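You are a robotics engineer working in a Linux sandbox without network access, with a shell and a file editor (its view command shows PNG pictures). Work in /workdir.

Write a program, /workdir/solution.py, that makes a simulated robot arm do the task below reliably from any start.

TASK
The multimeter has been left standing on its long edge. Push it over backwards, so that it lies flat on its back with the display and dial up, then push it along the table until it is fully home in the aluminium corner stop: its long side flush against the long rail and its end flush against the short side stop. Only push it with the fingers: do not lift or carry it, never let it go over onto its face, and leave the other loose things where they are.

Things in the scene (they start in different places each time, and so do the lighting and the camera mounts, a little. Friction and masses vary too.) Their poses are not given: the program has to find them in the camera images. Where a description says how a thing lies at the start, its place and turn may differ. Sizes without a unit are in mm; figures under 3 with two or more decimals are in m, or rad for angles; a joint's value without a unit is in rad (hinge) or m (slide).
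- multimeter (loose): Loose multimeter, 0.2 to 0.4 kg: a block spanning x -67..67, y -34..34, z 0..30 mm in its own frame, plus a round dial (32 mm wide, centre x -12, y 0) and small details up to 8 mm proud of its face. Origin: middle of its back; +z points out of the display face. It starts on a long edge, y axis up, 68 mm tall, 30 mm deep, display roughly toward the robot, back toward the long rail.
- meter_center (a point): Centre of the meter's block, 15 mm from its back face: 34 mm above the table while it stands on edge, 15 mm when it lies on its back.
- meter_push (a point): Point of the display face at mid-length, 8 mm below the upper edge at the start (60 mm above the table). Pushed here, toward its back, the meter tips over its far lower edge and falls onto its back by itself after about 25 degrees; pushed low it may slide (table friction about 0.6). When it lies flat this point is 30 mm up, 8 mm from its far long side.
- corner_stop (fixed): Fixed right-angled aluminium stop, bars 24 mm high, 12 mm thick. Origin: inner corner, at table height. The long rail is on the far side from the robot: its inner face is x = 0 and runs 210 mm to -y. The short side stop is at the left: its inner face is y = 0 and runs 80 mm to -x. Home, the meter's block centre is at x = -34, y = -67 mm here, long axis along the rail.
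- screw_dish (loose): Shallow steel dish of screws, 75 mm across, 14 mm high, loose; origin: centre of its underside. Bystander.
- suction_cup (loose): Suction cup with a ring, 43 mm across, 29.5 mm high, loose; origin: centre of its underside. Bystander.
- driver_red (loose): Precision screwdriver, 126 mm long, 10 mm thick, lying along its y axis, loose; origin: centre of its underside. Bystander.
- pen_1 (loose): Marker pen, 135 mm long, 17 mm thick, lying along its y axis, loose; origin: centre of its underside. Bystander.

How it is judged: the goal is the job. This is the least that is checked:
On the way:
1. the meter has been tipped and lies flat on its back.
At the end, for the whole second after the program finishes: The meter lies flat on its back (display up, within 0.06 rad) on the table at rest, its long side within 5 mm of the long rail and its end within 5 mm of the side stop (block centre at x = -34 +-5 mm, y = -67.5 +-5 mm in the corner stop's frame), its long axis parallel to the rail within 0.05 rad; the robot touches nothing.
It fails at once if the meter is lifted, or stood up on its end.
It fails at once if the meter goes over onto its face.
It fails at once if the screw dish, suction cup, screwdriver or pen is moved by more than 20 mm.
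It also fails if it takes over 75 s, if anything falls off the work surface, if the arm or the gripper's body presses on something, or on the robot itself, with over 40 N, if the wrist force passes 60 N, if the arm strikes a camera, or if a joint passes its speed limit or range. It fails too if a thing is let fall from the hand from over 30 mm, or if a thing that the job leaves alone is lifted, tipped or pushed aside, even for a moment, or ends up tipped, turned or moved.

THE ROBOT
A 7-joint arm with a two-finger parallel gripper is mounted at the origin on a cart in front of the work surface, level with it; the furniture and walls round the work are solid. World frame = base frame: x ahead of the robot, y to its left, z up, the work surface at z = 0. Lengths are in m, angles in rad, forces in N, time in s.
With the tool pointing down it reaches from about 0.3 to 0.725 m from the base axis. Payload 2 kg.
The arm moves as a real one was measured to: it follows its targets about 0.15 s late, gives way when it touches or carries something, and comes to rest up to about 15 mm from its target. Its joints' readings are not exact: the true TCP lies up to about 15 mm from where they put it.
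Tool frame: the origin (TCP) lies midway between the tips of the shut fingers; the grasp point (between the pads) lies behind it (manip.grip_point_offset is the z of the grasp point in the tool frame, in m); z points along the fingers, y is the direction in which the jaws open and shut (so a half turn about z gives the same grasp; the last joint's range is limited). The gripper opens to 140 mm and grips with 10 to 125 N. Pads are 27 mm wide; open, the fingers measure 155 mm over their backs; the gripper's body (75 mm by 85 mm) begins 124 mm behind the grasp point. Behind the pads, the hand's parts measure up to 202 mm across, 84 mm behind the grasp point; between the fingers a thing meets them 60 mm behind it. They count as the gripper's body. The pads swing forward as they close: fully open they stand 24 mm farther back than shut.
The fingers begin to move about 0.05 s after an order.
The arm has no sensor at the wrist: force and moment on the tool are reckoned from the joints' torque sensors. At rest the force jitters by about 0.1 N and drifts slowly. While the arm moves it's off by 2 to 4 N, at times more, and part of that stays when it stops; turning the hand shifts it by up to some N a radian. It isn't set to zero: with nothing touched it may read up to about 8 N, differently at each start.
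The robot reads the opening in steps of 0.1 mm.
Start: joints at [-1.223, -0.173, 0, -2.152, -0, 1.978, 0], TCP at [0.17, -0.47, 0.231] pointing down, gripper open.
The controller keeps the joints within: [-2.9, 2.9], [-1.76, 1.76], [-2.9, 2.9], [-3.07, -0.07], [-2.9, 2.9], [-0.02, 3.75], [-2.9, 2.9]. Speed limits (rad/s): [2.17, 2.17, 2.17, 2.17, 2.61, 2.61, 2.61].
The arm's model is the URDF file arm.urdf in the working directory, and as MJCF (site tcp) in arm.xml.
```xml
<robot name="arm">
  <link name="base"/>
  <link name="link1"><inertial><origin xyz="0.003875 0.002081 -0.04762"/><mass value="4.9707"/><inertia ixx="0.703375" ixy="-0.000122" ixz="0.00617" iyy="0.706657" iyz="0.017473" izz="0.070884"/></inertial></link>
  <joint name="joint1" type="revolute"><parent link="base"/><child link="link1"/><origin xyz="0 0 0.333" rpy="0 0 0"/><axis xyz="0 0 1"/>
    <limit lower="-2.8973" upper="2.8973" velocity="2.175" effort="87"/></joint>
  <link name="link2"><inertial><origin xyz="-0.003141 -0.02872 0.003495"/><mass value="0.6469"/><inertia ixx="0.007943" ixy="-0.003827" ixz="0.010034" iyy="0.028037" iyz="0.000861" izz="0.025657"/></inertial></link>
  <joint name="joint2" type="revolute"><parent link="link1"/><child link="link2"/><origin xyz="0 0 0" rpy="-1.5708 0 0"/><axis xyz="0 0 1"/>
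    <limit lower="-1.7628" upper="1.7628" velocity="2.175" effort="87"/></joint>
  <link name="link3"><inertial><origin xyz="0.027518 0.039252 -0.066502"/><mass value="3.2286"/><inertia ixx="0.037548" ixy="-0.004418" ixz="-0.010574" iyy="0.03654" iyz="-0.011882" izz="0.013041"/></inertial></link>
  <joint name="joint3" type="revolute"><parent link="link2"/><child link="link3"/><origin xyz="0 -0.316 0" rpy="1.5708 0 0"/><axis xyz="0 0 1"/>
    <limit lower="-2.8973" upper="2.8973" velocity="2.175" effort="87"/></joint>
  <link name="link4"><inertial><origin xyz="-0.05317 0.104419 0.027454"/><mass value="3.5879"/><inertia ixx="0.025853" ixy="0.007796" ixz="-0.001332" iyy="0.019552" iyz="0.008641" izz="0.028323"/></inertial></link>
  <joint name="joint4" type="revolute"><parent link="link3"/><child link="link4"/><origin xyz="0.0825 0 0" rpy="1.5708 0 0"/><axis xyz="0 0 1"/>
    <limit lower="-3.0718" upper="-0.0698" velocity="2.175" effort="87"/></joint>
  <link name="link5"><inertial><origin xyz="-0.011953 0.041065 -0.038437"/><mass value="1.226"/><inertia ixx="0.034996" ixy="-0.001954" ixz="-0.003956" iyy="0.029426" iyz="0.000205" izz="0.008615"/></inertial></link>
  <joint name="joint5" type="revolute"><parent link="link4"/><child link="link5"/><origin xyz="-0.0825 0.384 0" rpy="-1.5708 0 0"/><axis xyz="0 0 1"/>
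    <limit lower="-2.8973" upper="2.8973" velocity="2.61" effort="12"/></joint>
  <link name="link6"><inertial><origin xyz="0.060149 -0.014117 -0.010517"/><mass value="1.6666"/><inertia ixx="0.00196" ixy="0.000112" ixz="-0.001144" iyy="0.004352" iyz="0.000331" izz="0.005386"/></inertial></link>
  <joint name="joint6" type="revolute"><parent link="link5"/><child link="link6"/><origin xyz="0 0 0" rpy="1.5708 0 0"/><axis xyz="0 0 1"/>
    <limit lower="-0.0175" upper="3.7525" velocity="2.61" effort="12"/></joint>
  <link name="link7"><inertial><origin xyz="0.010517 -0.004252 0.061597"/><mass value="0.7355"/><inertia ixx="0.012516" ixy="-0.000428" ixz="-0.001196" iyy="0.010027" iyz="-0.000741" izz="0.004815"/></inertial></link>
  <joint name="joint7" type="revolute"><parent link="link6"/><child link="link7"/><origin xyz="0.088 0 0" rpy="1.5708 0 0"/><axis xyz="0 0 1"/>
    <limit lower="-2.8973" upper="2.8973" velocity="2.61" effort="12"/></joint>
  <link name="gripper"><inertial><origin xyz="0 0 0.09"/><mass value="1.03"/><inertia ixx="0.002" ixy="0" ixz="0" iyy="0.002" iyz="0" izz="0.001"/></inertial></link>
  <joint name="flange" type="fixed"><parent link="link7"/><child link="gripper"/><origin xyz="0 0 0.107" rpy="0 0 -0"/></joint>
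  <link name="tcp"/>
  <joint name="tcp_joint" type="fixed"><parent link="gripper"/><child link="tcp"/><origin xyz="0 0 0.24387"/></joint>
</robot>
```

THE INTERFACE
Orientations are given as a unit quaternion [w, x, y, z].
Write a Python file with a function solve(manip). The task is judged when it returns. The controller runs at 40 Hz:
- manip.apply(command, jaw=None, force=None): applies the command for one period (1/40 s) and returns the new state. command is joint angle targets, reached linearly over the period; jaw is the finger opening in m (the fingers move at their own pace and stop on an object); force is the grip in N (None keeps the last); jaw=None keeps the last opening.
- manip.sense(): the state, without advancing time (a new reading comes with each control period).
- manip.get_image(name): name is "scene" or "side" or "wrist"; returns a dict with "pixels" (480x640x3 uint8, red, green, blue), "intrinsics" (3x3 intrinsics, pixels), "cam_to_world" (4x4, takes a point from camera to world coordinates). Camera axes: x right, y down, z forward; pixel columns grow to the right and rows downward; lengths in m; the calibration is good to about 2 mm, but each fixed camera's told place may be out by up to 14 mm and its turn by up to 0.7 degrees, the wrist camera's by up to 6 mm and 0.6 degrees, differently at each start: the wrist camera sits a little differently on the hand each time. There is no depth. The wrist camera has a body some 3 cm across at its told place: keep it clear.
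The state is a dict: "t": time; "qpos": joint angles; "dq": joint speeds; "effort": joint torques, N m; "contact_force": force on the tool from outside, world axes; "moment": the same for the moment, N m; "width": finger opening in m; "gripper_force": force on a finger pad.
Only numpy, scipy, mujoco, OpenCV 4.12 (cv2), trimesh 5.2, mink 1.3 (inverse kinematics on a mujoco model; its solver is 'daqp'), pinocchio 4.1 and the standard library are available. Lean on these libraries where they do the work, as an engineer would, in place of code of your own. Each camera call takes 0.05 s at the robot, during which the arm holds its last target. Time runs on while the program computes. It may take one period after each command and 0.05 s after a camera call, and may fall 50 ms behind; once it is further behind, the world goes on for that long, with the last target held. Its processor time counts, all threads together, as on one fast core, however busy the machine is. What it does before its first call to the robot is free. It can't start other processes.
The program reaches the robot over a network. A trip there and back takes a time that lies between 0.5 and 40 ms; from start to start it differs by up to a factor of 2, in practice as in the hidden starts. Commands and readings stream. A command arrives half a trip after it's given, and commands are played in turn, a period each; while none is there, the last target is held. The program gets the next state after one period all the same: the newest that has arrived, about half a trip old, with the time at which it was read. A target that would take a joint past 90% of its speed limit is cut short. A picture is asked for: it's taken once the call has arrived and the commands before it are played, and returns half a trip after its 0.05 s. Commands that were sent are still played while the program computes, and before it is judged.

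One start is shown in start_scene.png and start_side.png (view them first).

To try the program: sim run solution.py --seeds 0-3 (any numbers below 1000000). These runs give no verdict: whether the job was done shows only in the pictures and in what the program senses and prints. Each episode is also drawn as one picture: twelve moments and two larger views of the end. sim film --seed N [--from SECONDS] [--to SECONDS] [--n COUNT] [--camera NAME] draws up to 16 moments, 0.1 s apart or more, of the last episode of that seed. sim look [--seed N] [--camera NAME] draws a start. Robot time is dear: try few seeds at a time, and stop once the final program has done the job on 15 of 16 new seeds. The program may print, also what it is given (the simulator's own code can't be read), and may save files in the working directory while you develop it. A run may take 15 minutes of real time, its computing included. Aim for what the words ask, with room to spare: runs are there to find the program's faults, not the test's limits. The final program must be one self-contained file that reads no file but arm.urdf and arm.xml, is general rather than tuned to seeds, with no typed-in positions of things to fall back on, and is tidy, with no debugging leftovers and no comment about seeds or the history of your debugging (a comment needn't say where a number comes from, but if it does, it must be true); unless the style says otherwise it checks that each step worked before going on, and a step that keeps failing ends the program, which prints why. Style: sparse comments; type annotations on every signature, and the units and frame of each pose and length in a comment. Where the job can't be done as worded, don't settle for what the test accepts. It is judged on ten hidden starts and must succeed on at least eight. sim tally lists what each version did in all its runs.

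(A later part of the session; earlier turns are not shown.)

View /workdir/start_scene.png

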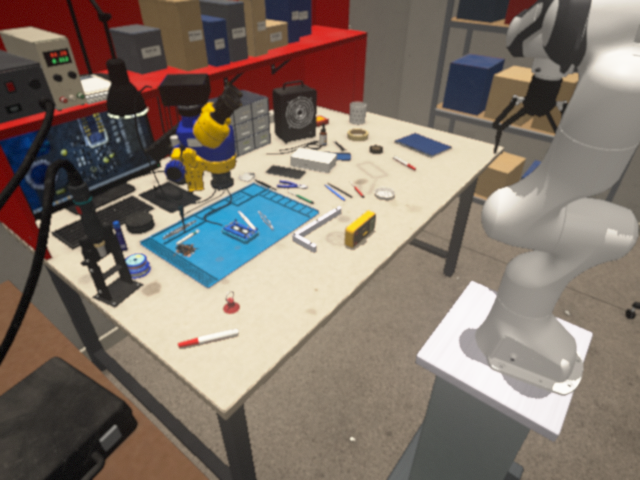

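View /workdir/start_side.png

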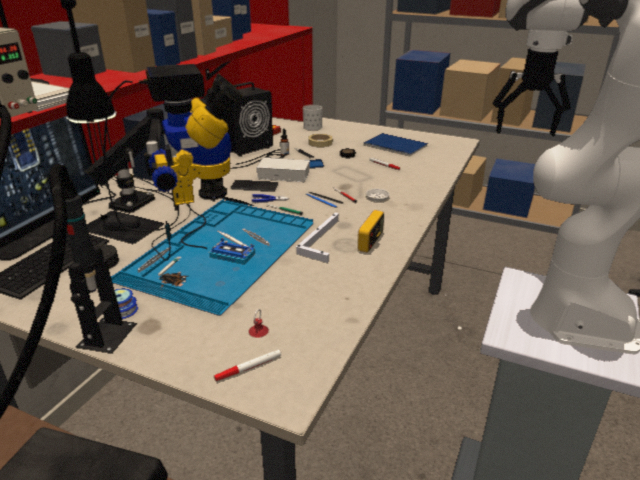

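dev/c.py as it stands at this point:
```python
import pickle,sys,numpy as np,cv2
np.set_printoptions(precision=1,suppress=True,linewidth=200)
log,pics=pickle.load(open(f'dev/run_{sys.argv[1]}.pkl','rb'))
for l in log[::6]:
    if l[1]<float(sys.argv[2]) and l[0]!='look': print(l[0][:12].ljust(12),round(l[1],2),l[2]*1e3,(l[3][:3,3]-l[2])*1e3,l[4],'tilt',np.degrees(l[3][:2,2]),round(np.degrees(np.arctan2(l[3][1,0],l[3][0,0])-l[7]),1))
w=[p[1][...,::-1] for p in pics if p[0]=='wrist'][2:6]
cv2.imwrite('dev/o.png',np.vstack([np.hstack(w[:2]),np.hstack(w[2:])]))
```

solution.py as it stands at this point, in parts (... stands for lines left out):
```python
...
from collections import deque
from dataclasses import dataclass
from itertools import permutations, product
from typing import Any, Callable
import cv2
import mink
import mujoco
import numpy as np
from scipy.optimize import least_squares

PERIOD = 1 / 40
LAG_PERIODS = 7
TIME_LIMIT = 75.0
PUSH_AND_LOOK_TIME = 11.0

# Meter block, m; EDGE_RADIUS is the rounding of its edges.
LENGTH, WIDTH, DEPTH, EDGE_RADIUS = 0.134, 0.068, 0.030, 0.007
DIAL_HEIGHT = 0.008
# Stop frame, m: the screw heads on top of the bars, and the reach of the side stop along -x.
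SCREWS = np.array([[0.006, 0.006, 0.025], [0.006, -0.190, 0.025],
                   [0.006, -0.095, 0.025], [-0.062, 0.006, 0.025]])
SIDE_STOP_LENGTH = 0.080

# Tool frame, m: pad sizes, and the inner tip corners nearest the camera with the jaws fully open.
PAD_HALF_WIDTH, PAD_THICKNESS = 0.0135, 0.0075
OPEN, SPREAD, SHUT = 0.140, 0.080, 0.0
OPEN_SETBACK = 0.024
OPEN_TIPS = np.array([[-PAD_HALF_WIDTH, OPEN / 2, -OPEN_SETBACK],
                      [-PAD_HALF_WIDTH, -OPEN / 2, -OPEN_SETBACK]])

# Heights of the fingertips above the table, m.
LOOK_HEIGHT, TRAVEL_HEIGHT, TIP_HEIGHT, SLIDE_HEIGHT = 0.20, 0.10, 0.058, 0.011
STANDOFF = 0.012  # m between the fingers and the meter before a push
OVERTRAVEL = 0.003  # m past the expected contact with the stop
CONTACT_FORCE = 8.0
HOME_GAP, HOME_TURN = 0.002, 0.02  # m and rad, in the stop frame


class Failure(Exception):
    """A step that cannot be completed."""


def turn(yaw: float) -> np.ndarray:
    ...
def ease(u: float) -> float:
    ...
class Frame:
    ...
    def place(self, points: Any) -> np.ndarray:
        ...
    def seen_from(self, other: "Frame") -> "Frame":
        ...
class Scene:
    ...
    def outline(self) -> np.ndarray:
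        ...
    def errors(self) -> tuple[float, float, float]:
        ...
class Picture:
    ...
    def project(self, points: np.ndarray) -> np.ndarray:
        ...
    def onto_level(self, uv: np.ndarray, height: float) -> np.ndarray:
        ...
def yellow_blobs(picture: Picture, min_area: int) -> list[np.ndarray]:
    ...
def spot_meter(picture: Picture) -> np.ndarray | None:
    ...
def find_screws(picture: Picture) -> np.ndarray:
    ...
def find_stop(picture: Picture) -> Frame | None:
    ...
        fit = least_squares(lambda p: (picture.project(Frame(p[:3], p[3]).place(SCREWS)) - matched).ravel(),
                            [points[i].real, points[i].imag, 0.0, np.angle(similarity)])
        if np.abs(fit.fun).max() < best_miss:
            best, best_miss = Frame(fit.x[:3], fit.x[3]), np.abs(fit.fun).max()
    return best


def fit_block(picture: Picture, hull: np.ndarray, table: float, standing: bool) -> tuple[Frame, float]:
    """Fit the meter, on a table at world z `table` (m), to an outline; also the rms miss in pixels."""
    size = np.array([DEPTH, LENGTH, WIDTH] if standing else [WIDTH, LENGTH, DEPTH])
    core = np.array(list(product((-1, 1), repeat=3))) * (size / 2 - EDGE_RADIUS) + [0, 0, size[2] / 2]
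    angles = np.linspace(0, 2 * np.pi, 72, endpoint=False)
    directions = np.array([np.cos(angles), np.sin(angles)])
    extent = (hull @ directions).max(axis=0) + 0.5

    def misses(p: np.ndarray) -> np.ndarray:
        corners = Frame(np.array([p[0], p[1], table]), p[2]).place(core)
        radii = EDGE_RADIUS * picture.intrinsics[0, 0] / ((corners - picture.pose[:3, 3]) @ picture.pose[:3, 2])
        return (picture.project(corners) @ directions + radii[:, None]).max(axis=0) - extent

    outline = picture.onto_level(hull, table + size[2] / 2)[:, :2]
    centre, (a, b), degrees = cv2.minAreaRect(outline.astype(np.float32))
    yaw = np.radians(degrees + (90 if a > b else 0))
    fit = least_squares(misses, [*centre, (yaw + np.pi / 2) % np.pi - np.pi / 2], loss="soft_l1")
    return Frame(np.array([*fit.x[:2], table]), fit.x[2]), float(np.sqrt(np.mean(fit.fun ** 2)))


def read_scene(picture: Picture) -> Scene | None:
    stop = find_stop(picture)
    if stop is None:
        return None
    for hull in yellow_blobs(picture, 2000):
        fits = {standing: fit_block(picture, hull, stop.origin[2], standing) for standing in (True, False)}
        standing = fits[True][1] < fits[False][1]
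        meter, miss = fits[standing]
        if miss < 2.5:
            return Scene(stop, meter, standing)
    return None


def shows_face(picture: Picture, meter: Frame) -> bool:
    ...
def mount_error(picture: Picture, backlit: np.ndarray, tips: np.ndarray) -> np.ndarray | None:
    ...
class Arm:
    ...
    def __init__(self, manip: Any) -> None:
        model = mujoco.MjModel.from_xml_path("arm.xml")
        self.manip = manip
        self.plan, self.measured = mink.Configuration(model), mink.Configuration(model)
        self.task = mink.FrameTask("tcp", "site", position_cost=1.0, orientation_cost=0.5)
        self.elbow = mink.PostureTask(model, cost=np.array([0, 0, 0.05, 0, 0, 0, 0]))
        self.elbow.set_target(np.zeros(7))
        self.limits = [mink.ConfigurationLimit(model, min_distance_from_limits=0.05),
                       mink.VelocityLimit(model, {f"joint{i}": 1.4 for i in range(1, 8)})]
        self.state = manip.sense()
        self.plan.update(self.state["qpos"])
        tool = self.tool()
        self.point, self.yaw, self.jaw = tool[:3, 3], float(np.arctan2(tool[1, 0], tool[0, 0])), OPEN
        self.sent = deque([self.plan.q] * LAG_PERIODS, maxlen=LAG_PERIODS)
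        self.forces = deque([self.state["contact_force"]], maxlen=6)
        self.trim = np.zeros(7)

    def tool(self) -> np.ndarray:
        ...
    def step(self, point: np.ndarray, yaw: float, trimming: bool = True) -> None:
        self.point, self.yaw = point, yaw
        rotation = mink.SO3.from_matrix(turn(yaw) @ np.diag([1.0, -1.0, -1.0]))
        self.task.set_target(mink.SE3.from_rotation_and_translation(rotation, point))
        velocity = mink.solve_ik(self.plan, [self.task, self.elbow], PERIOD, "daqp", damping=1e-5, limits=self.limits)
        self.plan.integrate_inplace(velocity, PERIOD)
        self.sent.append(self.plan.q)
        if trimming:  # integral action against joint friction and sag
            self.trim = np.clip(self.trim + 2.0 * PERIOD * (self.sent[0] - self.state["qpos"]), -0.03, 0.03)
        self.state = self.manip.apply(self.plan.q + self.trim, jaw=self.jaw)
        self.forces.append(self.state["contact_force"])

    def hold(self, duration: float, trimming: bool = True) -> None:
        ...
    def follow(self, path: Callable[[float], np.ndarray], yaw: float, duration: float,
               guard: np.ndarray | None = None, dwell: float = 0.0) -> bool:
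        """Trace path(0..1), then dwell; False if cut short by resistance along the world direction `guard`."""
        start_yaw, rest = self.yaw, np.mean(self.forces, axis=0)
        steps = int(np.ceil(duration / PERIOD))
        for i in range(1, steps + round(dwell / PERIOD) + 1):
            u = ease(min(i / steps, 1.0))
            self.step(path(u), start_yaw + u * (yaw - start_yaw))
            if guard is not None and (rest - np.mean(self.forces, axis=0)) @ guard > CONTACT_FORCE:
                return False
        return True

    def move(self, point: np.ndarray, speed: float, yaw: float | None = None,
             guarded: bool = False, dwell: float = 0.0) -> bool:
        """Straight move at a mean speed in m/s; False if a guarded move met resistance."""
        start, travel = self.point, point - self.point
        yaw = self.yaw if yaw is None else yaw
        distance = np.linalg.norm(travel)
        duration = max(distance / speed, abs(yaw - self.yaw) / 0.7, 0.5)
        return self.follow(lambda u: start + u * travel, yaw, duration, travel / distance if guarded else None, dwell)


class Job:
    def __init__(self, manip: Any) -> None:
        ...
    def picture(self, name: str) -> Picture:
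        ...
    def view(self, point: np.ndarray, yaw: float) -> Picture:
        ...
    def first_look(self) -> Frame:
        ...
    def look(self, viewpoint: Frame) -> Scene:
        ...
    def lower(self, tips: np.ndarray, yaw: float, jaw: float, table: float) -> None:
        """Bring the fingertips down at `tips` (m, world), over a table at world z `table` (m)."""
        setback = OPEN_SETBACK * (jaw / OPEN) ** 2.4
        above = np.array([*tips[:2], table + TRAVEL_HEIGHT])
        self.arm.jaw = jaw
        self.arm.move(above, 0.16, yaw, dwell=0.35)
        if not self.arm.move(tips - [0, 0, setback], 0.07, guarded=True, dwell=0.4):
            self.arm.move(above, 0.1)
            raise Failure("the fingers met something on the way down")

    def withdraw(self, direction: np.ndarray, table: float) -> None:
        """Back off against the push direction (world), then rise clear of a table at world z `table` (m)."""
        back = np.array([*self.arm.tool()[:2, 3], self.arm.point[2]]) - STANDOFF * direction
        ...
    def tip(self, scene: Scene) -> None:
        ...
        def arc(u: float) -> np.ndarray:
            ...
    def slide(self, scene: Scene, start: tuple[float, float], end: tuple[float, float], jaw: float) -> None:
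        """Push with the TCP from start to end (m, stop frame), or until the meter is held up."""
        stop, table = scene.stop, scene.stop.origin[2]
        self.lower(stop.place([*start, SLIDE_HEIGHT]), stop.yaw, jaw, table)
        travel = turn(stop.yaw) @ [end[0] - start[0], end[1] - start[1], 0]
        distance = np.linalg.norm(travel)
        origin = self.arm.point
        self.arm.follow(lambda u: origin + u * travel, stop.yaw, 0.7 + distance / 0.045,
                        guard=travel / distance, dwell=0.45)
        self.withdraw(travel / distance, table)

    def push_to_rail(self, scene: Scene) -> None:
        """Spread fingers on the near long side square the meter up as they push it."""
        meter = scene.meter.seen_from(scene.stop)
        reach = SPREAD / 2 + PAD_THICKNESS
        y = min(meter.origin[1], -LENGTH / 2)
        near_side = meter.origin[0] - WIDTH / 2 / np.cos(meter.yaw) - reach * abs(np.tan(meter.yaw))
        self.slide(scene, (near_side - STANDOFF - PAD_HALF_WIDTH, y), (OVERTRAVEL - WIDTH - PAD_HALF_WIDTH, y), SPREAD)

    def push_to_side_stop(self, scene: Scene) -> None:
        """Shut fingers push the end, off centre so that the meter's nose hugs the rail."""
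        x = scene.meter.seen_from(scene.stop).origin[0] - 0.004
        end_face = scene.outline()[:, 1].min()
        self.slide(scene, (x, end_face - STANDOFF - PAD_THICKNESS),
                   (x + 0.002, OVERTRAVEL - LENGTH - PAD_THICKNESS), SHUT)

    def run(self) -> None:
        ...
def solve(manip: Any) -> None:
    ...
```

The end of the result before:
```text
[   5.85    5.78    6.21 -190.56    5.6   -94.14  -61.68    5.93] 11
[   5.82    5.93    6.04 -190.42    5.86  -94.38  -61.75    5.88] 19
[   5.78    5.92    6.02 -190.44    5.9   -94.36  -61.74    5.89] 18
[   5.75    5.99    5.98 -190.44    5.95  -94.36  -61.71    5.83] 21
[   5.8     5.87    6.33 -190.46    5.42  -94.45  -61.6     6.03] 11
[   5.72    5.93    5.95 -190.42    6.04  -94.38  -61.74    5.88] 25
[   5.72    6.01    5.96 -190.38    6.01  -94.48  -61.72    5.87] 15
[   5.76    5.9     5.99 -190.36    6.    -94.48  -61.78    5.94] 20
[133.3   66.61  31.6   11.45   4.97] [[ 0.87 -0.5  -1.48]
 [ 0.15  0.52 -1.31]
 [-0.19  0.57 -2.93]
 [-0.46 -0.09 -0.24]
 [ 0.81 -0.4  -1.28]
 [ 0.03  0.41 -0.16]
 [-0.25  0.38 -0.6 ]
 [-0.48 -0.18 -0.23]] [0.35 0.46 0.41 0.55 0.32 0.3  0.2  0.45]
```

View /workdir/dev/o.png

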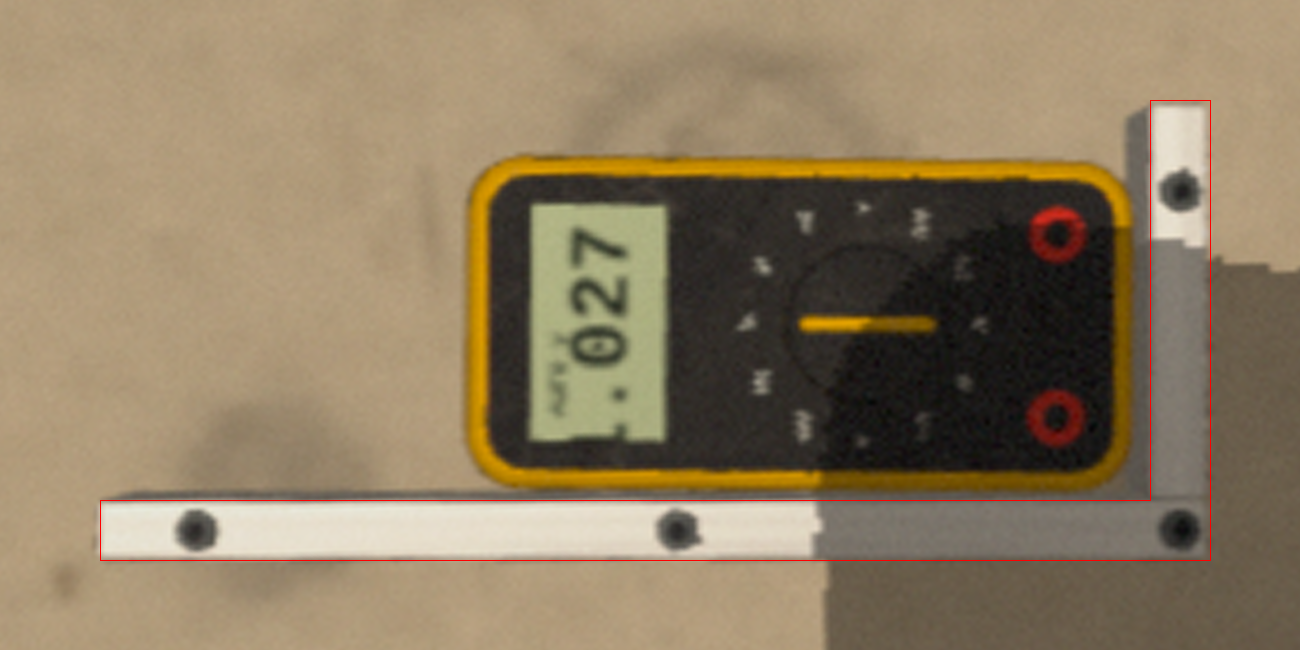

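```bash
cd /workdir; python - <<'E'
s=open('solution.py').read()
def R(a,b):
    global s
    assert s.count(a)==1,a
    s=s.replace(a,b)
R('''# Meter block, m; EDGE_RADIUS is the rounding of its edges.
LENGTH, WIDTH, DEPTH, EDGE_RADIUS = 0.134, 0.068, 0.030, 0.007
DIAL_HEIGHT = 0.008
# Stop frame, m: the screw heads on top of the bars, and the reach of the side stop along -x.
SCREWS = np.array([[0.006, 0.006, 0.025], [0.006, -0.190, 0.025],
                   [0.006, -0.095, 0.025], [-0.062, 0.006, 0.025]])
SIDE_STOP_LENGTH = 0.080
''','''# Meter, m: its block, the rounding of its corners and edges, and how far the dial stands proud.
LENGTH, WIDTH, DEPTH = 0.134, 0.068, 0.030
CORNER_RADIUS, EDGE_RADIUS, DIAL_HEIGHT = 0.011, 0.005, 0.008
# Stop frame, m: the screw heads on top of the bars, as measured in wrist pictures.
SCREWS = np.array([[0.006, 0.006, 0.025], [0.006, -0.1905, 0.025],
                   [0.006, -0.0945, 0.025], [-0.062, 0.006, 0.025]])
''')
R("0.20, 0.10, 0.058, 0.011","0.20, 0.10, 0.058, 0.014")
R("OVERTRAVEL = 0.003  # m past the expected contact with the stop\nCONTACT_FORCE = 8.0\nHOME_GAP, HOME_TURN = 0.002, 0.02",
  "OVERTRAVEL = 0.014  # m, the most that a push feels on past the expected contact with the stop\nCONTACT_FORCE = 7.0\nHOME_GAP, HOME_TURN = 0.0015, 0.02")
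R('''def fit_block(''','''def meter_core(standing: bool) -> np.ndarray:
    """Points (m, meter frame) whose hull, grown by EDGE_RADIUS, is the meter's body."""
    rounding = CORNER_RADIUS - EDGE_RADIUS
    across, along, deep = np.array([
        (sx * (WIDTH / 2 - CORNER_RADIUS + rounding * np.cos(a)),
         sy * (LENGTH / 2 - CORNER_RADIUS + rounding * np.sin(a)), sz * (DEPTH / 2 - EDGE_RADIUS))
        for sx, sy, sz in product((-1, 1), repeat=3) for a in np.linspace(0, np.pi / 2, 5)]).T
    return np.c_[deep, along, across + WIDTH / 2] if standing else np.c_[across, along, deep + DEPTH / 2]


def fit_meter(''')
R("fit_block(picture, hull, stop","fit_meter(picture, hull, stop")
R('''    size = np.array([DEPTH, LENGTH, WIDTH] if standing else [WIDTH, LENGTH, DEPTH])
    core = np.array(list(product((-1, 1), repeat=3))) * (size / 2 - EDGE_RADIUS) + [0, 0, size[2] / 2]
''','''    core = meter_core(standing)
''')
R("max(axis=0) + 0.5\n","max(axis=0) + 1.0  # the colour mask misses the blurred rim\n")
R("table + size[2] / 2)","table + core[:, 2].mean())")
R("        self.trim = np.zeros(7)\n",'''        self.rest_force = self.state["contact_force"]
        self.trim = np.zeros(7)

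    def tare(self) -> None:
        self.rest_force = np.mean(self.forces, axis=0)
''')
R('''            self.trim = np.clip(self.trim + 2.0 * PERIOD * (self.sent[0] - self.state["qpos"]), -0.03, 0.03)
''','''            error = np.clip(self.sent[0] - self.state["qpos"], -0.007, 0.007)
            self.trim = np.clip(self.trim + 2.0 * PERIOD * error, -0.03, 0.03)
''')
R("start_yaw, rest = self.yaw, np.mean(self.forces, axis=0)","start_yaw = self.yaw")
R("(rest - np.mean","(self.rest_force - np.mean")
R('''dwell=0.35)
        if not self.arm.move(tips - [0, 0, setback], 0.07, guarded=True, dwell=0.4):
            self.arm.move(above, 0.1)
            raise Failure("the fingers met something on the way down")
''','''dwell=0.35)
        self.arm.tare()
        descent = above[2] - tips[2] + setback
        if not self.arm.move(above - [0, 0, descent], descent / 1.4, guarded=True, dwell=0.3):
            self.arm.move(above, 0.1)
            raise Failure("the fingers met something on the way down")
        self.arm.tare()
''')
R('''"""Push with the TCP from start to end (m, stop frame), or until the meter is held up."""''','''"""Push with the TCP from start to end (m, stop frame), then creep on until the meter is held up."""''')
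R('''        distance = np.linalg.norm(travel)
        origin = self.arm.point
        self.arm.follow(lambda u: origin + u * travel, stop.yaw, 0.7 + distance / 0.045,
                        guard=travel / distance, dwell=0.45)
        self.withdraw(travel / distance, table)
''','''        distance = np.linalg.norm(travel)
        direction = travel / distance
        if self.arm.move(self.arm.point + travel, distance / (0.7 + distance / 0.045), guarded=True):
            self.arm.move(self.arm.point + OVERTRAVEL * direction, 0.008, guarded=True, dwell=0.3)
        self.withdraw(direction, table)
''')
R("(OVERTRAVEL - WIDTH - PAD_HALF_WIDTH, y)","(-WIDTH - PAD_HALF_WIDTH, y)")
R('''        """Shut fingers push the end, off centre so that the meter's nose hugs the rail."""
        x = scene.meter.seen_from(scene.stop).origin[0] - 0.004
        end_face = scene.outline()[:, 1].min()
        self.slide(scene, (x, end_face - STANDOFF - PAD_THICKNESS),
                   (x + 0.002, OVERTRAVEL - LENGTH - PAD_THICKNESS), SHUT)
''','''        """Shut fingers push the end, off centre and slanting in, so that the meter hugs the rail."""
        start_y = scene.outline()[:, 1].min() - STANDOFF - PAD_THICKNESS
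        end_x, end_y = -WIDTH / 2 - 0.002, -LENGTH - PAD_THICKNESS
        self.slide(scene, (end_x - 0.08 * (end_y - start_y), start_y), (end_x, end_y), SHUT)
''')
open('solution.py','w').write(s)
E
cat > dev/mk.sh <<'E'
cat solution.py > dev/t.py; sed "s/@T@/$1/" dev/wrap.py >> dev/t.py
E
rm dev/run_*; sh dev/mk.sh False; sim run dev/t.py --seeds 11,13,20,22
```

```text
seed 11: ran (33.34 s)
  peaks (forces smoothed over 0.04 s; joint_speed as a share of its limit): {'wrist_N': 7.42, 'joint_speed': 0.53}
  printed:
    t=4.7 stop [0.5793 0.0622 0.0065] -0.16 meter [-146.7781 -100.0038] -0.234 True
    t=13.6 stop [0.5795 0.0611 0.0045] -0.163 meter [ -99.2327 -111.4527] -0.23 False
    t=23.4 stop [0.5795 0.0613 0.0045] -0.162 meter [ -36.7362 -106.573 ] -0.001 False
    t=32.0 stop [0.5795 0.0612 0.0049] -0.162 meter [-35.3014 -67.5821] 0.02 False
    The meter is home: 1.3 mm from the rail, 0.6 mm from the side stop, turned 0.020 rad.
    mount [-0.0036 -0.0044 -0.0037]
    -0.0514
seed 13: ran (41.44 s)
  peaks (forces smoothed over 0.04 s; joint_speed as a share of its limit): {'wrist_N': 9.25, 'joint_speed': 0.55}
  printed:
    t=5.2 stop [0.6147 0.1828 0.0069] -0.091 meter [-147.6896  -97.7248] -0.309 True
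    t=14.1 stop [0.6151 0.182  0.0048] -0.094 meter [-102.2025 -112.756 ] -0.306 False
    t=24.4 stop [0.615  0.1822 0.0049] -0.094 meter [ -36.8117 -107.3266] -0.001 False
    t=32.1 stop [0.615  0.1819 0.0051] -0.094 meter [-34.8881 -74.6799] 0.013 False
    t=40.1 stop [0.6149 0.1819 0.005 ] -0.093 meter [-34.1472 -67.1938] 0.002 False
    The meter is home: 0.1 mm from the rail, 0.2 mm from the side stop, turned 0.002 rad.
    mount [-0.0045 -0.0009  0.0023]
    -0.0366
seed 20: ran (42.77 s)
  peaks (forces smoothed over 0.04 s; joint_speed as a share of its limit): {'wrist_N': 11.39, 'joint_speed': 0.55}
  printed:
    t=4.8 stop [0.6319 0.1008 0.0041] -0.008 meter [-142.595  -158.9555] 0.283 True
    t=13.8 stop [0.6322 0.1003 0.0048] -0.012 meter [ -95.0711 -146.1869] 0.28 False
    t=24.0 stop [0.6322 0.1005 0.0048] -0.012 meter [ -36.3472 -154.443 ] -0.009 False
    t=33.3 stop [0.6322 0.1007 0.0049] -0.012 meter [-34.0583 -69.5872] -0.004 False
    t=41.4 stop [0.6321 0.1004 0.0051] -0.012 meter [-34.1424 -67.3396] -0.003 False
    The meter is home: 0.1 mm from the rail, 0.3 mm from the side stop, turned -0.003 rad.
    mount [-0.0011 -0.0013  0.0018]
    -0.0498
seed 22: ran (32.63 s)
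  peaks (forces smoothed over 0.04 s; joint_speed as a share of its limit): {'wrist_N': 7.78, 'joint_speed': 0.52}
  printed:
    t=4.1 stop [ 0.5601 -0.0906  0.005 ] 0.035 meter [-141.3365 -102.5134] 0.197 True
    t=13.0 stop [ 0.5599 -0.091   0.0044] 0.031 meter [-92.9124 -93.8435] 0.199 False
    t=22.6 stop [ 0.5598 -0.0911  0.0046] 0.031 meter [-34.2511 -99.73  ] -0.0 False
    t=31.3 stop [ 0.5599 -0.0909  0.005 ] 0.031 meter [-34.8238 -67.2094] 0.002 False
    The meter is home: 0.8 mm from the rail, 0.2 mm from the side stop, turned 0.002 rad.
    mount [-0.0021 -0.0018 -0.0024]
    -0.0608
seed 11 drawn, picture: /workdir/pics/film_10_11.png
seed 13 drawn, picture: /workdir/pics/film_10_13.png
seed 20 drawn, picture: /workdir/pics/film_10_20.png
seed 22 drawn, picture: /workdir/pics/film_10_22.png
4 run
```

```bash
cd /workdir; python dev/c.py -0.0366 33 | grep -E "push|withd|tip" ; python dev/c.py -0.0498 33 | grep -E "push"; sim film --seed 13 --from 7 --to 12 --n 12 --camera side
```

View /workdir/pics/film_10_13.png

```text
tip          8.74 [415.7 117.1  58.7] [-1.1  1.1 -0.4] [1.2 3.2 2.3] tilt [0.1 0. ] 0.0
tip          8.89 [420.8 114.9  58.7] [-5.8  3.3 -0.4] [-1.4  3.7  2.3] tilt [0.1 0. ] 0.0
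tip          9.04 [426.8 112.4  58.7] [-9.8  5.3  0. ] [0.8 5.5 0.8] tilt [0.4 0.1] -0.1
tip          9.19 [431.4 110.4  58.7] [-8.9  4.   0.8] [-2.3  4.4 -0.2] tilt [0.6 0.2] -0.7
tip          9.34 [432.6 109.9  58.7] [-3.9  1.7  0.4] [-0.6  3.  -0.4] tilt [0.6 0.2] -1.3
tip          9.49 [433.7 109.5  59.3] [-2.7  1.5 -1.8] [-2.6  4.7  2.8] tilt [0.5 0.1] -1.4
tip          9.64 [436.  108.5  60.5] [-4.   2.4 -3.2] [-1.1  4.   3.4] tilt [0.4 0.1] -1.5
tip          9.79 [439.2 107.1  61.9] [-4.1  2.6 -3.2] [-1.5  3.5  3. ] tilt [0.6 0.2] -1.7
tip          9.94 [443.3 105.4  63.4] [-3.2  2.4 -3.1] [-1.5  4.8  2.6] tilt [0.9 0.2] -1.8
tip          10.09 [447.8 103.5  64.6] [-2.   2.3 -3.3] [-0.5  4.4  1.3] tilt [1.1 0.3] -1.8
tip          10.24 [452.6 101.5  65.5] [-0.7  2.4 -3.5] [-1.   3.9  2.5] tilt [1.3 0.3] -1.7
tip          10.39 [457.4  99.5  65.9] [ 0.8  2.6 -3.5] [-0.7  3.5  2.3] tilt [1.5 0.3] -1.7
tip          10.54 [461.8  97.6  66. ] [ 2.5  2.7 -3. ] [-0.3  4.2  2. ] tilt [1.6 0.4] -1.5
tip          10.69 [465.6  96.   65.7] [ 3.9  2.4 -2.1] [-0.1  4.   1.9] tilt [1.6 0.3] -1.4
tip          10.84 [468.4  94.8  65.4] [ 5.5  2.2 -1.1] [0.6 5.7 1.5] tilt [1.6 0.3] -1.3
tip          10.99 [470.1  94.1  65.1] [ 7.4  1.8 -0.4] [-0.9  4.9  2.1] tilt [1.6 0.3] -1.2
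tip          11.14 [470.5  93.9  65. ] [9.6 1.4 0. ] [-1.1  4.9  1.1] tilt [1.6 0.3] -1.0
tip          11.29 [470.5  93.9  65. ] [10.8  1.5  0.7] [-1.   6.1  1.2] tilt [1.6 0.3] -0.9
tip          11.44 [470.5  93.9  65. ] [10.9  1.5  1.1] [-1.3  4.6  1. ] tilt [1.6 0.3] -0.7
withdraw     11.59 [470.4  94.6  65. ] [10.6  0.8  1.1] [-1.5  4.4  0.7] tilt [1.5 0.3] -0.6
withdraw     11.74 [470.3  97.   65. ] [10.2 -1.3  1.1] [-1.6  3.3  0.7] tilt [1.4 0.3] -0.5
withdraw     11.89 [470.2  99.5  65. ] [ 9.5 -1.8  1.2] [0.5 3.  1.2] tilt [1.3 0.3] -0.2
withdraw     12.04 [470.2 100.1  65. ] [ 8.8 -0.1  1.3] [ 1.1  3.3 -0.2] tilt [1.3 0.3] 0.1
withdraw     12.19 [470.2 100.1  66.2] [8.1 0.5 0.1] [-0.5  3.5  1.2] tilt [1.2 0.2] 0.2
withdraw     12.34 [470.2 100.1  79.8] [  7.6   0.4 -13.2] [-0.8  5.1  0.3] tilt [1.  0.2] 0.2
withdraw     12.49 [470.2 100.1  97.9] [  9.3   0.7 -23.7] [1.1 5.  0.1] tilt [0.8 0.2] 0.2
withdraw     12.64 [470.2 100.1 106.9] [ 10.8   1.  -13. ] [1.3 3.7 1.5] tilt [0.8 0.1] 0.2
push_to_rail 17.81 [427.4  86.5  12.6] [-2.4 -0.3 -0.9] [-0.7  2.2  1.2] tilt [-0.4 -0.1] 0.0
push_to_rail 17.96 [429.3  86.3  12.6] [-3.5 -0.  -0.7] [-1.1  3.2  3.3] tilt [-0.2 -0. ] 0.0
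push_to_rail 18.11 [432.6  86.   12.6] [-5.4  0.2 -0.4] [0.4 3.4 3. ] tilt [-0. -0.] -0.0
push_to_rail 18.26 [436.9  85.6  12.6] [-7.7  0.4  0.4] [0.4 3.1 0.1] tilt [0.2 0. ] -0.1
push_to_rail 18.41 [442.2  85.1  12.6] [-8.3  0.9  1.8] [-1.3  4.8  2.3] tilt [0.5 0.1] -0.2
push_to_rail 18.56 [448.2  84.5  12.6] [-8.5  1.5  1.7] [-4.9  4.3  2.9] tilt [0.6 0.1] -0.4
push_to_rail 18.71 [454.9  83.9  12.6] [-11.4   1.8  -0. ] [-2.5  2.5  2.5] tilt [0.5 0.1] -0.5
push_to_rail 18.86 [462.   83.2  12.6] [-11.8   1.9  -0.7] [-2.8  4.2  3. ] tilt [0.7 0.1] -0.7
push_to_rail 19.01 [469.4  82.5  12.6] [-10.3   1.9  -1.2] [-1.8  1.4  1.8] tilt [0.9 0.1] -1.0
push_to_rail 19.16 [477.   81.8  12.6] [-9.3  1.9 -1.9] [-2.2  2.8  2.6] tilt [1.1 0.1] -1.3
push_to_rail 19.31 [484.5  81.1  12.6] [-11.7   2.3  -2.2] [-3.2  3.8  3.7] tilt [0.7 0.1] -1.4
push_to_rail 19.46 [491.8  80.4  12.6] [-12.4   3.   -2.3] [-4.2  4.5  4.6] tilt [0.5 0. ] -1.3
push_to_rail 19.61 [498.7  79.7  12.6] [-12.3   3.   -2.5] [-6.3  5.2  5.6] tilt [ 0.4 -0. ] -1.1
push_to_rail 19.76 [505.1  79.1  12.6] [-12.2   2.7  -2.7] [-5.9  4.4  6.6] tilt [ 0.2 -0.1] -1.0
push_to_rail 19.91 [510.7  78.6  12.6] [-11.9   2.5  -2.8] [-6.   3.3  7. ] tilt [ 0.1 -0.1] -0.9
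push_to_rail 20.06 [515.6  78.1  12.6] [-12.3   2.3  -3.1] [-6.2  4.7  6.1] tilt [-0.2 -0.1] -0.7
push_to_rail 20.21 [519.4  77.8  12.6] [-12.2   2.2  -3. ] [-7.   2.8  6.5] tilt [-0.5 -0.2] -0.6
push_to_rail 20.36 [522.   77.5  12.6] [-11.1   2.1  -3.5] [-4.8  4.4  6.6] tilt [-0.6 -0.2] -0.5
push_to_rail 20.51 [523.2  77.4  12.6] [-8.5  1.9 -4.7] [-4.9  3.2  7. ] tilt [-0.6 -0.1] -0.4
push_to_rail 20.66 [523.4  77.4  12.6] [-5.8  1.7 -4.9] [-3.6  3.1  3.3] tilt [-0.6 -0.1] -0.3
push_to_rail 20.81 [524.1  77.3  12.6] [-4.7  1.5 -4.9] [-4.7  2.9  4. ] tilt [-0.6 -0.1] -0.3
push_to_rail 20.96 [525.1  77.2  12.6] [-4.1  1.2 -4.9] [-3.1  4.   2.4] tilt [-0.5 -0.1] -0.2
push_to_rail 21.11 [526.5  77.1  12.6] [-3.7  0.7 -4.9] [-5.   3.4  3.3] tilt [-0.4 -0.1] -0.1
push_to_rail 21.26 [528.1  76.9  12.6] [-4.9  0.4 -4.9] [-5.8  4.2  2.6] tilt [-0.4 -0.1] 0.1
push_to_rail 21.41 [529.8  76.8  12.6] [-6.2  0.1 -4.8] [-5.8  5.1  3.3] tilt [-0.4 -0.1] 0.3
push_to_rail 21.56 [531.6  76.6  12.6] [-7.9  0.  -4.7] [-6.   5.1  1.9] tilt [-0.6 -0.1] 0.4
push_to_rail 21.71 [533.3  76.5  12.6] [-9.6  0.1 -4.6] [-7.5  5.   2.5] tilt [-0.8 -0.1] 0.4
withdraw     21.86 [531.5  76.5  12.6] [-7.8 -0.1 -4.5] [-7.3  5.5  3.1] tilt [-1.  -0.1] 0.4
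withdraw     22.01 [522.8  77.   12.6] [ 0.8 -0.6 -4.5] [-6.4  5.3  3.5] tilt [-1.1 -0.1] 0.4
withdraw     22.16 [514.1  77.5  12.6] [ 9.2 -1.  -4.7] [-2.5  4.9  5.3] tilt [-1.1 -0.1] 0.4
withdraw     22.31 [511.8  77.7  12.6] [10.8 -1.5 -4.4] [0.5 4.7 3.2] tilt [-1.1 -0.1] 0.4
withdraw     22.46 [511.8  77.7  14. ] [ 9.1 -1.8 -4.8] [0.6 2.9 2.9] tilt [-1.  -0.1] 0.4
withdraw     22.61 [511.8  77.7  32.1] [  9.   -1.8 -21. ] [-1.1  3.8 -0.5] tilt [-0.8 -0.1] 0.4
withdraw     22.76 [511.8  77.7  61.3] [ 12.2  -0.7 -39.5] [-1.8  3.3 -0.9] tilt [-0.1  0. ] 0.4
withdraw     22.91 [511.8  77.7  89.4] [ 15.5   0.8 -40.7] [ 0.   3.1 -1.5] tilt [0.9 0.2] 0.5
withdraw     23.06 [511.8  77.7 104.5] [ 17.8   1.1 -17.7] [-0.9  3.1  1.9] tilt [1.8 0.3] 0.5
push_to_side 27.62 [557.   -6.1  18.9] [-1.8 -1.  -2.4] [0.3 4.9 3. ] tilt [-0.4  0. ] 0.0
push_to_side 27.77 [557.5  -3.5  18.9] [-1.4 -3.  -2.2] [0.4 4.7 2.9] tilt [-0.2  0. ] 0.1
push_to_side 27.93 [558.2   0.4  18.9] [-1.3 -4.6 -2. ] [0.5 3.8 2.3] tilt [-0.1  0.1] 0.3
push_to_side 28.07 [559.    5.4  18.9] [-1.7 -5.3 -1.8] [0.6 4.  2.7] tilt [-0.   0.1] 0.7
push_to_side 28.23 [560.   11.1  18.9] [-2.2 -5.6 -1.7] [2.2 1.8 1.7] tilt [0.1 0.1] 1.3
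push_to_side 28.38 [561.1  17.2  18.9] [-2.4 -6.1 -1.1] [-0.6  1.4 -0.9] tilt [0.1 0.1] 1.8
push_to_side 28.52 [562.2  23.4  18.9] [-2.9 -7.7 -0.6] [-0.6  2.5  0.3] tilt [0.2 0.1] 1.8
push_to_side 28.68 [563.3  29.4  18.9] [-2.7 -6.9  0.3] [1.7 1.5 0.3] tilt [0.4 0.1] 1.8
push_to_side 28.82 [564.2  34.8  18.9] [-2.9 -5.1  0.9] [-0.9  3.3 -0.6] tilt [0.5 0.1] 1.8
push_to_side 28.98 [565.   39.3  18.9] [-2.7 -3.9  0.9] [ 0.7 -0.3  0.1] tilt [0.5 0.1] 1.7
push_to_side 29.12 [565.6  42.6  18.9] [-1.8 -3.5  0.9] [-3.2 -1.2  3.4] tilt [0.6 0.1] 1.6
push_to_side 29.27 [565.9  44.4  18.9] [-2.1 -4.8  0.9] [-3.8 -2.   3.7] tilt [0.6 0.1] 1.5
push_to_side 29.43 [565.9  44.8  18.9] [-2.1 -3.6  0.9] [-2.1 -1.5  1.9] tilt [0.6 0. ] 1.4
push_to_side 29.57 [566.   45.3  18.9] [-2.1 -2.9  0.9] [-2.1 -2.5  3.6] tilt [0.6 0. ] 1.3
withdraw     29.73 [565.9  44.8  18.9] [-1.9 -2.3  0.9] [-2.  -3.3  3.7] tilt [ 0.5 -0. ] 1.3
withdraw     29.88 [564.3  39.3  18.9] [-0.3  3.1  0.8] [-0.6 -2.7  3.4] tilt [ 0.5 -0.1] 1.2
withdraw     30.02 [562.5  33.   18.9] [ 1.7  9.  -0.2] [1.2 0.9 2.4] tilt [ 0.4 -0.1] 1.2
withdraw     30.18 [561.9  30.7  18.9] [ 1.4 10.4 -2.6] [0.5 3.6 0.4] tilt [ 0.2 -0.1] 1.1
withdraw     30.32 [561.9  30.7  19.3] [ 1.   7.3 -4. ] [-0.5  3.   1.3] tilt [ 0.1 -0.2] 0.8
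withdraw     30.48 [561.9  30.7  35.3] [  1.8   6.4 -19.6] [-0.2  3.5  0.8] tilt [ 0.1 -0.2] 0.7
withdraw     30.62 [561.9  30.7  64.5] [  7.7   6.8 -40.9] [-0.2  2.9 -0.2] tilt [ 0.7 -0.1] 0.7
withdraw     30.77 [561.9  30.7  92.4] [ 11.9   7.1 -41.2] [-1.   3.6 -0.7] tilt [ 0.8 -0.1] 0.7
withdraw     30.93 [561.9  30.7 104.9] [ 10.2   7.  -17.8] [0.  2.4 1.4] tilt [ 0.9 -0.1] 0.7
push_to_rail 17.5 [461.6 -43.8  12.5] [-2.6  0.2 -0.8] [-1.7 -3.  -0.3] tilt [-0.4  0. ] -0.0
push_to_rail 17.65 [463.9 -43.8  12.5] [-3.9  0.2 -0.6] [-0.7 -2.6  0.8] tilt [-0.2  0. ] -0.0
push_to_rail 17.8 [467.4 -43.8  12.5] [-6.1  0.3 -0.3] [-0.4 -3.2  0.3] tilt [-0.  0.] 0.0
push_to_rail 17.95 [472.1 -43.9  12.5] [-8.2  0.3  0.8] [-1.3 -2.4  0.4] tilt [ 0.2 -0. ] 0.0
push_to_rail 18.1 [477.7 -44.   12.5] [-8.4  0.2  2. ] [-1.  -3.3 -0.3] tilt [ 0.5 -0. ] 0.1
push_to_rail 18.25 [484.  -44.1  12.5] [-8.5  0.1  1.3] [-1.4 -3.9  1.9] tilt [ 0.7 -0.1] 0.1
push_to_rail 18.4 [490.9 -44.1  12.5] [-10.6   0.4  -0.4] [-3.3 -3.   1.7] tilt [ 0.7 -0. ] 0.2
push_to_rail 18.55 [498.1 -44.2  12.5] [-9.9  0.8 -0.9] [-1.3 -2.   1. ] tilt [ 0.9 -0. ] 0.3
push_to_rail 18.7 [505.5 -44.3  12.5] [-8.3  0.5 -1.5] [-0.5 -2.6  1.7] tilt [ 1.2 -0.1] 0.4
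push_to_rail 18.85 [512.8 -44.4  12.5] [-8.1  0.1 -2.2] [-0.7 -0.9  1.5] tilt [ 1.1 -0. ] 0.4
push_to_rail 19.0 [520.  -44.5  12.5] [-8.5 -0.1 -2.5] [-4.  -1.6  2.1] tilt [ 1. -0.] 0.4
push_to_rail 19.15 [526.8 -44.6  12.5] [-9.6 -0.5 -2.6] [-2.3 -2.6  2.9] tilt [0.7 0. ] 0.4
push_to_rail 19.3 [533.  -44.7  12.5] [-10.2  -0.8  -2.8] [-4.4 -1.3  4.3] tilt [0.4 0. ] 0.4
push_to_rail 19.45 [538.4 -44.7  12.5] [-9.8 -1.3 -2.9] [-5.6 -3.5  4.3] tilt [0.3 0.1] 0.4
push_to_rail 19.6 [542.9 -44.8  12.5] [-8.9 -1.5 -3.7] [-3.7 -1.1  3.3] tilt [0.2 0.1] 0.4
push_to_rail 19.75 [546.3 -44.8  12.5] [-7.7 -1.6 -4.7] [-3.4 -3.2  2.9] tilt [0.  0.1] 0.5
push_to_rail 19.9 [548.3 -44.9  12.5] [-6.1 -1.6 -5.2] [-4.4 -3.8  2.6] tilt [-0.1  0.1] 0.5
push_to_rail 20.05 [548.9 -44.9  12.5] [-3.6 -1.6 -5.2] [-4.  -3.1  3.9] tilt [-0.1  0.1] 0.5
push_to_rail 20.2 [549.3 -44.9  12.5] [-1.7 -1.5 -5.2] [-5.6 -3.   2.1] tilt [-0.   0.1] 0.5
push_to_rail 20.35 [550.1 -44.9  12.5] [-1.4 -1.5 -5.1] [-3.3 -2.3  1.3] tilt [-0.   0.1] 0.5
push_to_rail 20.5 [551.4 -44.9  12.5] [-2.6 -1.4 -5. ] [-3.4 -3.1  0.7] tilt [-0.1  0.1] 0.5
push_to_rail 20.65 [553.  -44.9  12.5] [-4.2 -1.4 -4.9] [-4.  -3.7  0.4] tilt [-0.2  0.1] 0.4
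push_to_rail 20.8 [554.7 -44.9  12.5] [-5.9 -1.4 -4.5] [-4.4 -5.  -1.7] tilt [-0.4  0.1] 0.4
push_to_rail 20.95 [556.5 -45.   12.5] [-7.7 -1.4 -3.8] [-5.1 -3.8 -0.9] tilt [-0.6  0.1] 0.4
push_to_rail 21.1 [558.2 -45.   12.5] [-9.5 -1.4 -3.6] [-4.9 -3.8 -1. ] tilt [-0.8  0.1] 0.4
push_to_rail 21.25 [559.9 -45.   12.5] [-11.2  -1.4  -3.8] [-6.4 -4.7 -1.7] tilt [-1.   0.1] 0.4
push_to_side 27.47 [ 585.5 -139.7   18.8] [-1.6 -0.1 -1.6] [-0.  -3.   0.8] tilt [-0.3  0.1] -0.1
push_to_side 27.62 [ 585.6 -137.7   18.8] [-1.  -1.8 -1.4] [ 0.9 -2.9  0.1] tilt [-0.2  0.1] -0.0
push_to_side 27.77 [ 585.9 -134.5   18.8] [-0.4 -3.4 -1.3] [ 0.4 -1.4 -0.9] tilt [-0.1  0.1] 0.1
push_to_side 27.92 [ 586.3 -130.2   18.8] [ 0.2 -4.6 -1.3] [-0.  -3.4  1. ] tilt [-0.1  0.2] 0.4
push_to_side 28.07 [ 586.8 -124.9   18.8] [ 0.6 -5.9 -1.3] [ 2.  -4.1  0.8] tilt [-0.   0.3] 0.7
push_to_side 28.22 [ 587.4 -118.8   18.8] [ 1.  -7.2 -1.3] [ 2.  -1.7  0.4] tilt [-0.1  0.3] 1.1
push_to_side 28.37 [ 588.  -112.1   18.8] [ 1.7 -8.1 -1.6] [ 2.3 -5.5  1.5] tilt [0.  0.3] 1.6
push_to_side 28.52 [ 588.7 -104.9   18.8] [  2.2 -10.8  -1.6] [ 0.3 -5.2  0.4] tilt [0.1 0.3] 1.6
push_to_side 28.67 [589.3 -97.4  18.8] [  1.8 -10.8  -1.6] [-0.5 -4.6 -0.4] tilt [0.1 0.3] 1.6
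push_to_side 28.82 [590.  -89.7  18.8] [ 1.1 -9.4 -1.5] [ 0.3 -4.4  0.5] tilt [0.1 0.3] 1.5
push_to_side 28.97 [590.7 -82.1  18.8] [ 0.3 -8.8 -1.5] [-1.1 -5.4 -1.7] tilt [0.  0.3] 1.5
push_to_side 29.12 [591.4 -74.6  18.8] [-0.4 -8.4 -1.3] [ 0.8 -3.3 -0.1] tilt [-0.   0.3] 1.4
push_to_side 29.27 [592.1 -67.5  18.8] [-0.8 -7.9 -0.8] [-0.4 -5.2 -2. ] tilt [-0.   0.3] 1.3
push_to_side 29.42 [592.7 -60.9  18.8] [-1.  -7.5 -0.4] [-0.4 -4.2 -1. ] tilt [-0.   0.3] 1.1
push_to_side 29.57 [593.2 -54.9  18.8] [-1.4 -7.2 -0.2] [ 0.4 -5.7  1.2] tilt [-0.   0.2] 1.0
push_to_side 29.72 [593.7 -49.8  18.8] [-1.8 -7.3 -0.2] [-0.1 -6.   0.2] tilt [-0.1  0.1] 0.9
push_to_side 29.87 [594.1 -45.6  18.8] [-2.1 -7.2 -0.2] [-1.9 -5.6  0.5] tilt [-0.1  0.1] 0.7
push_to_side 30.02 [594.4 -42.6  18.8] [-2.3 -6.8 -0.2] [-3.  -5.3  0.7] tilt [-0.1  0. ] 0.6
push_to_side 30.17 [594.5 -40.9  18.8] [-2.4 -5.7 -0.1] [-1.9 -8.7  0.4] tilt [-0.1 -0. ] 0.5
push_to_side 30.32 [594.5 -40.5  18.8] [-2.4 -3.9 -0.1] [-2.9 -6.6 -0.4] tilt [-0.1 -0. ] 0.5
push_to_side 30.47 [594.6 -40.   18.8] [-2.3 -3.2 -0.1] [-4.  -9.3 -0.2] tilt [-0.1 -0.1] 0.4
push_to_side 30.62 [594.7 -39.1  18.8] [-2.4 -3.7 -0.1] [-4.8 -8.7  0.3] tilt [-0.1 -0.1] 0.4
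push_to_side 30.77 [594.8 -37.8  18.8] [-2.4 -3.4 -0.1] [-5.6 -8.3  0.2] tilt [-0.1 -0.1] 0.4
push_to_side 30.92 [594.9 -36.2  18.8] [-2.4 -2.4 -0.1] [-4.6 -9.7  0.6] tilt [-0.1 -0.1] 0.3
picture: /workdir/pics/part_0_13.png
```

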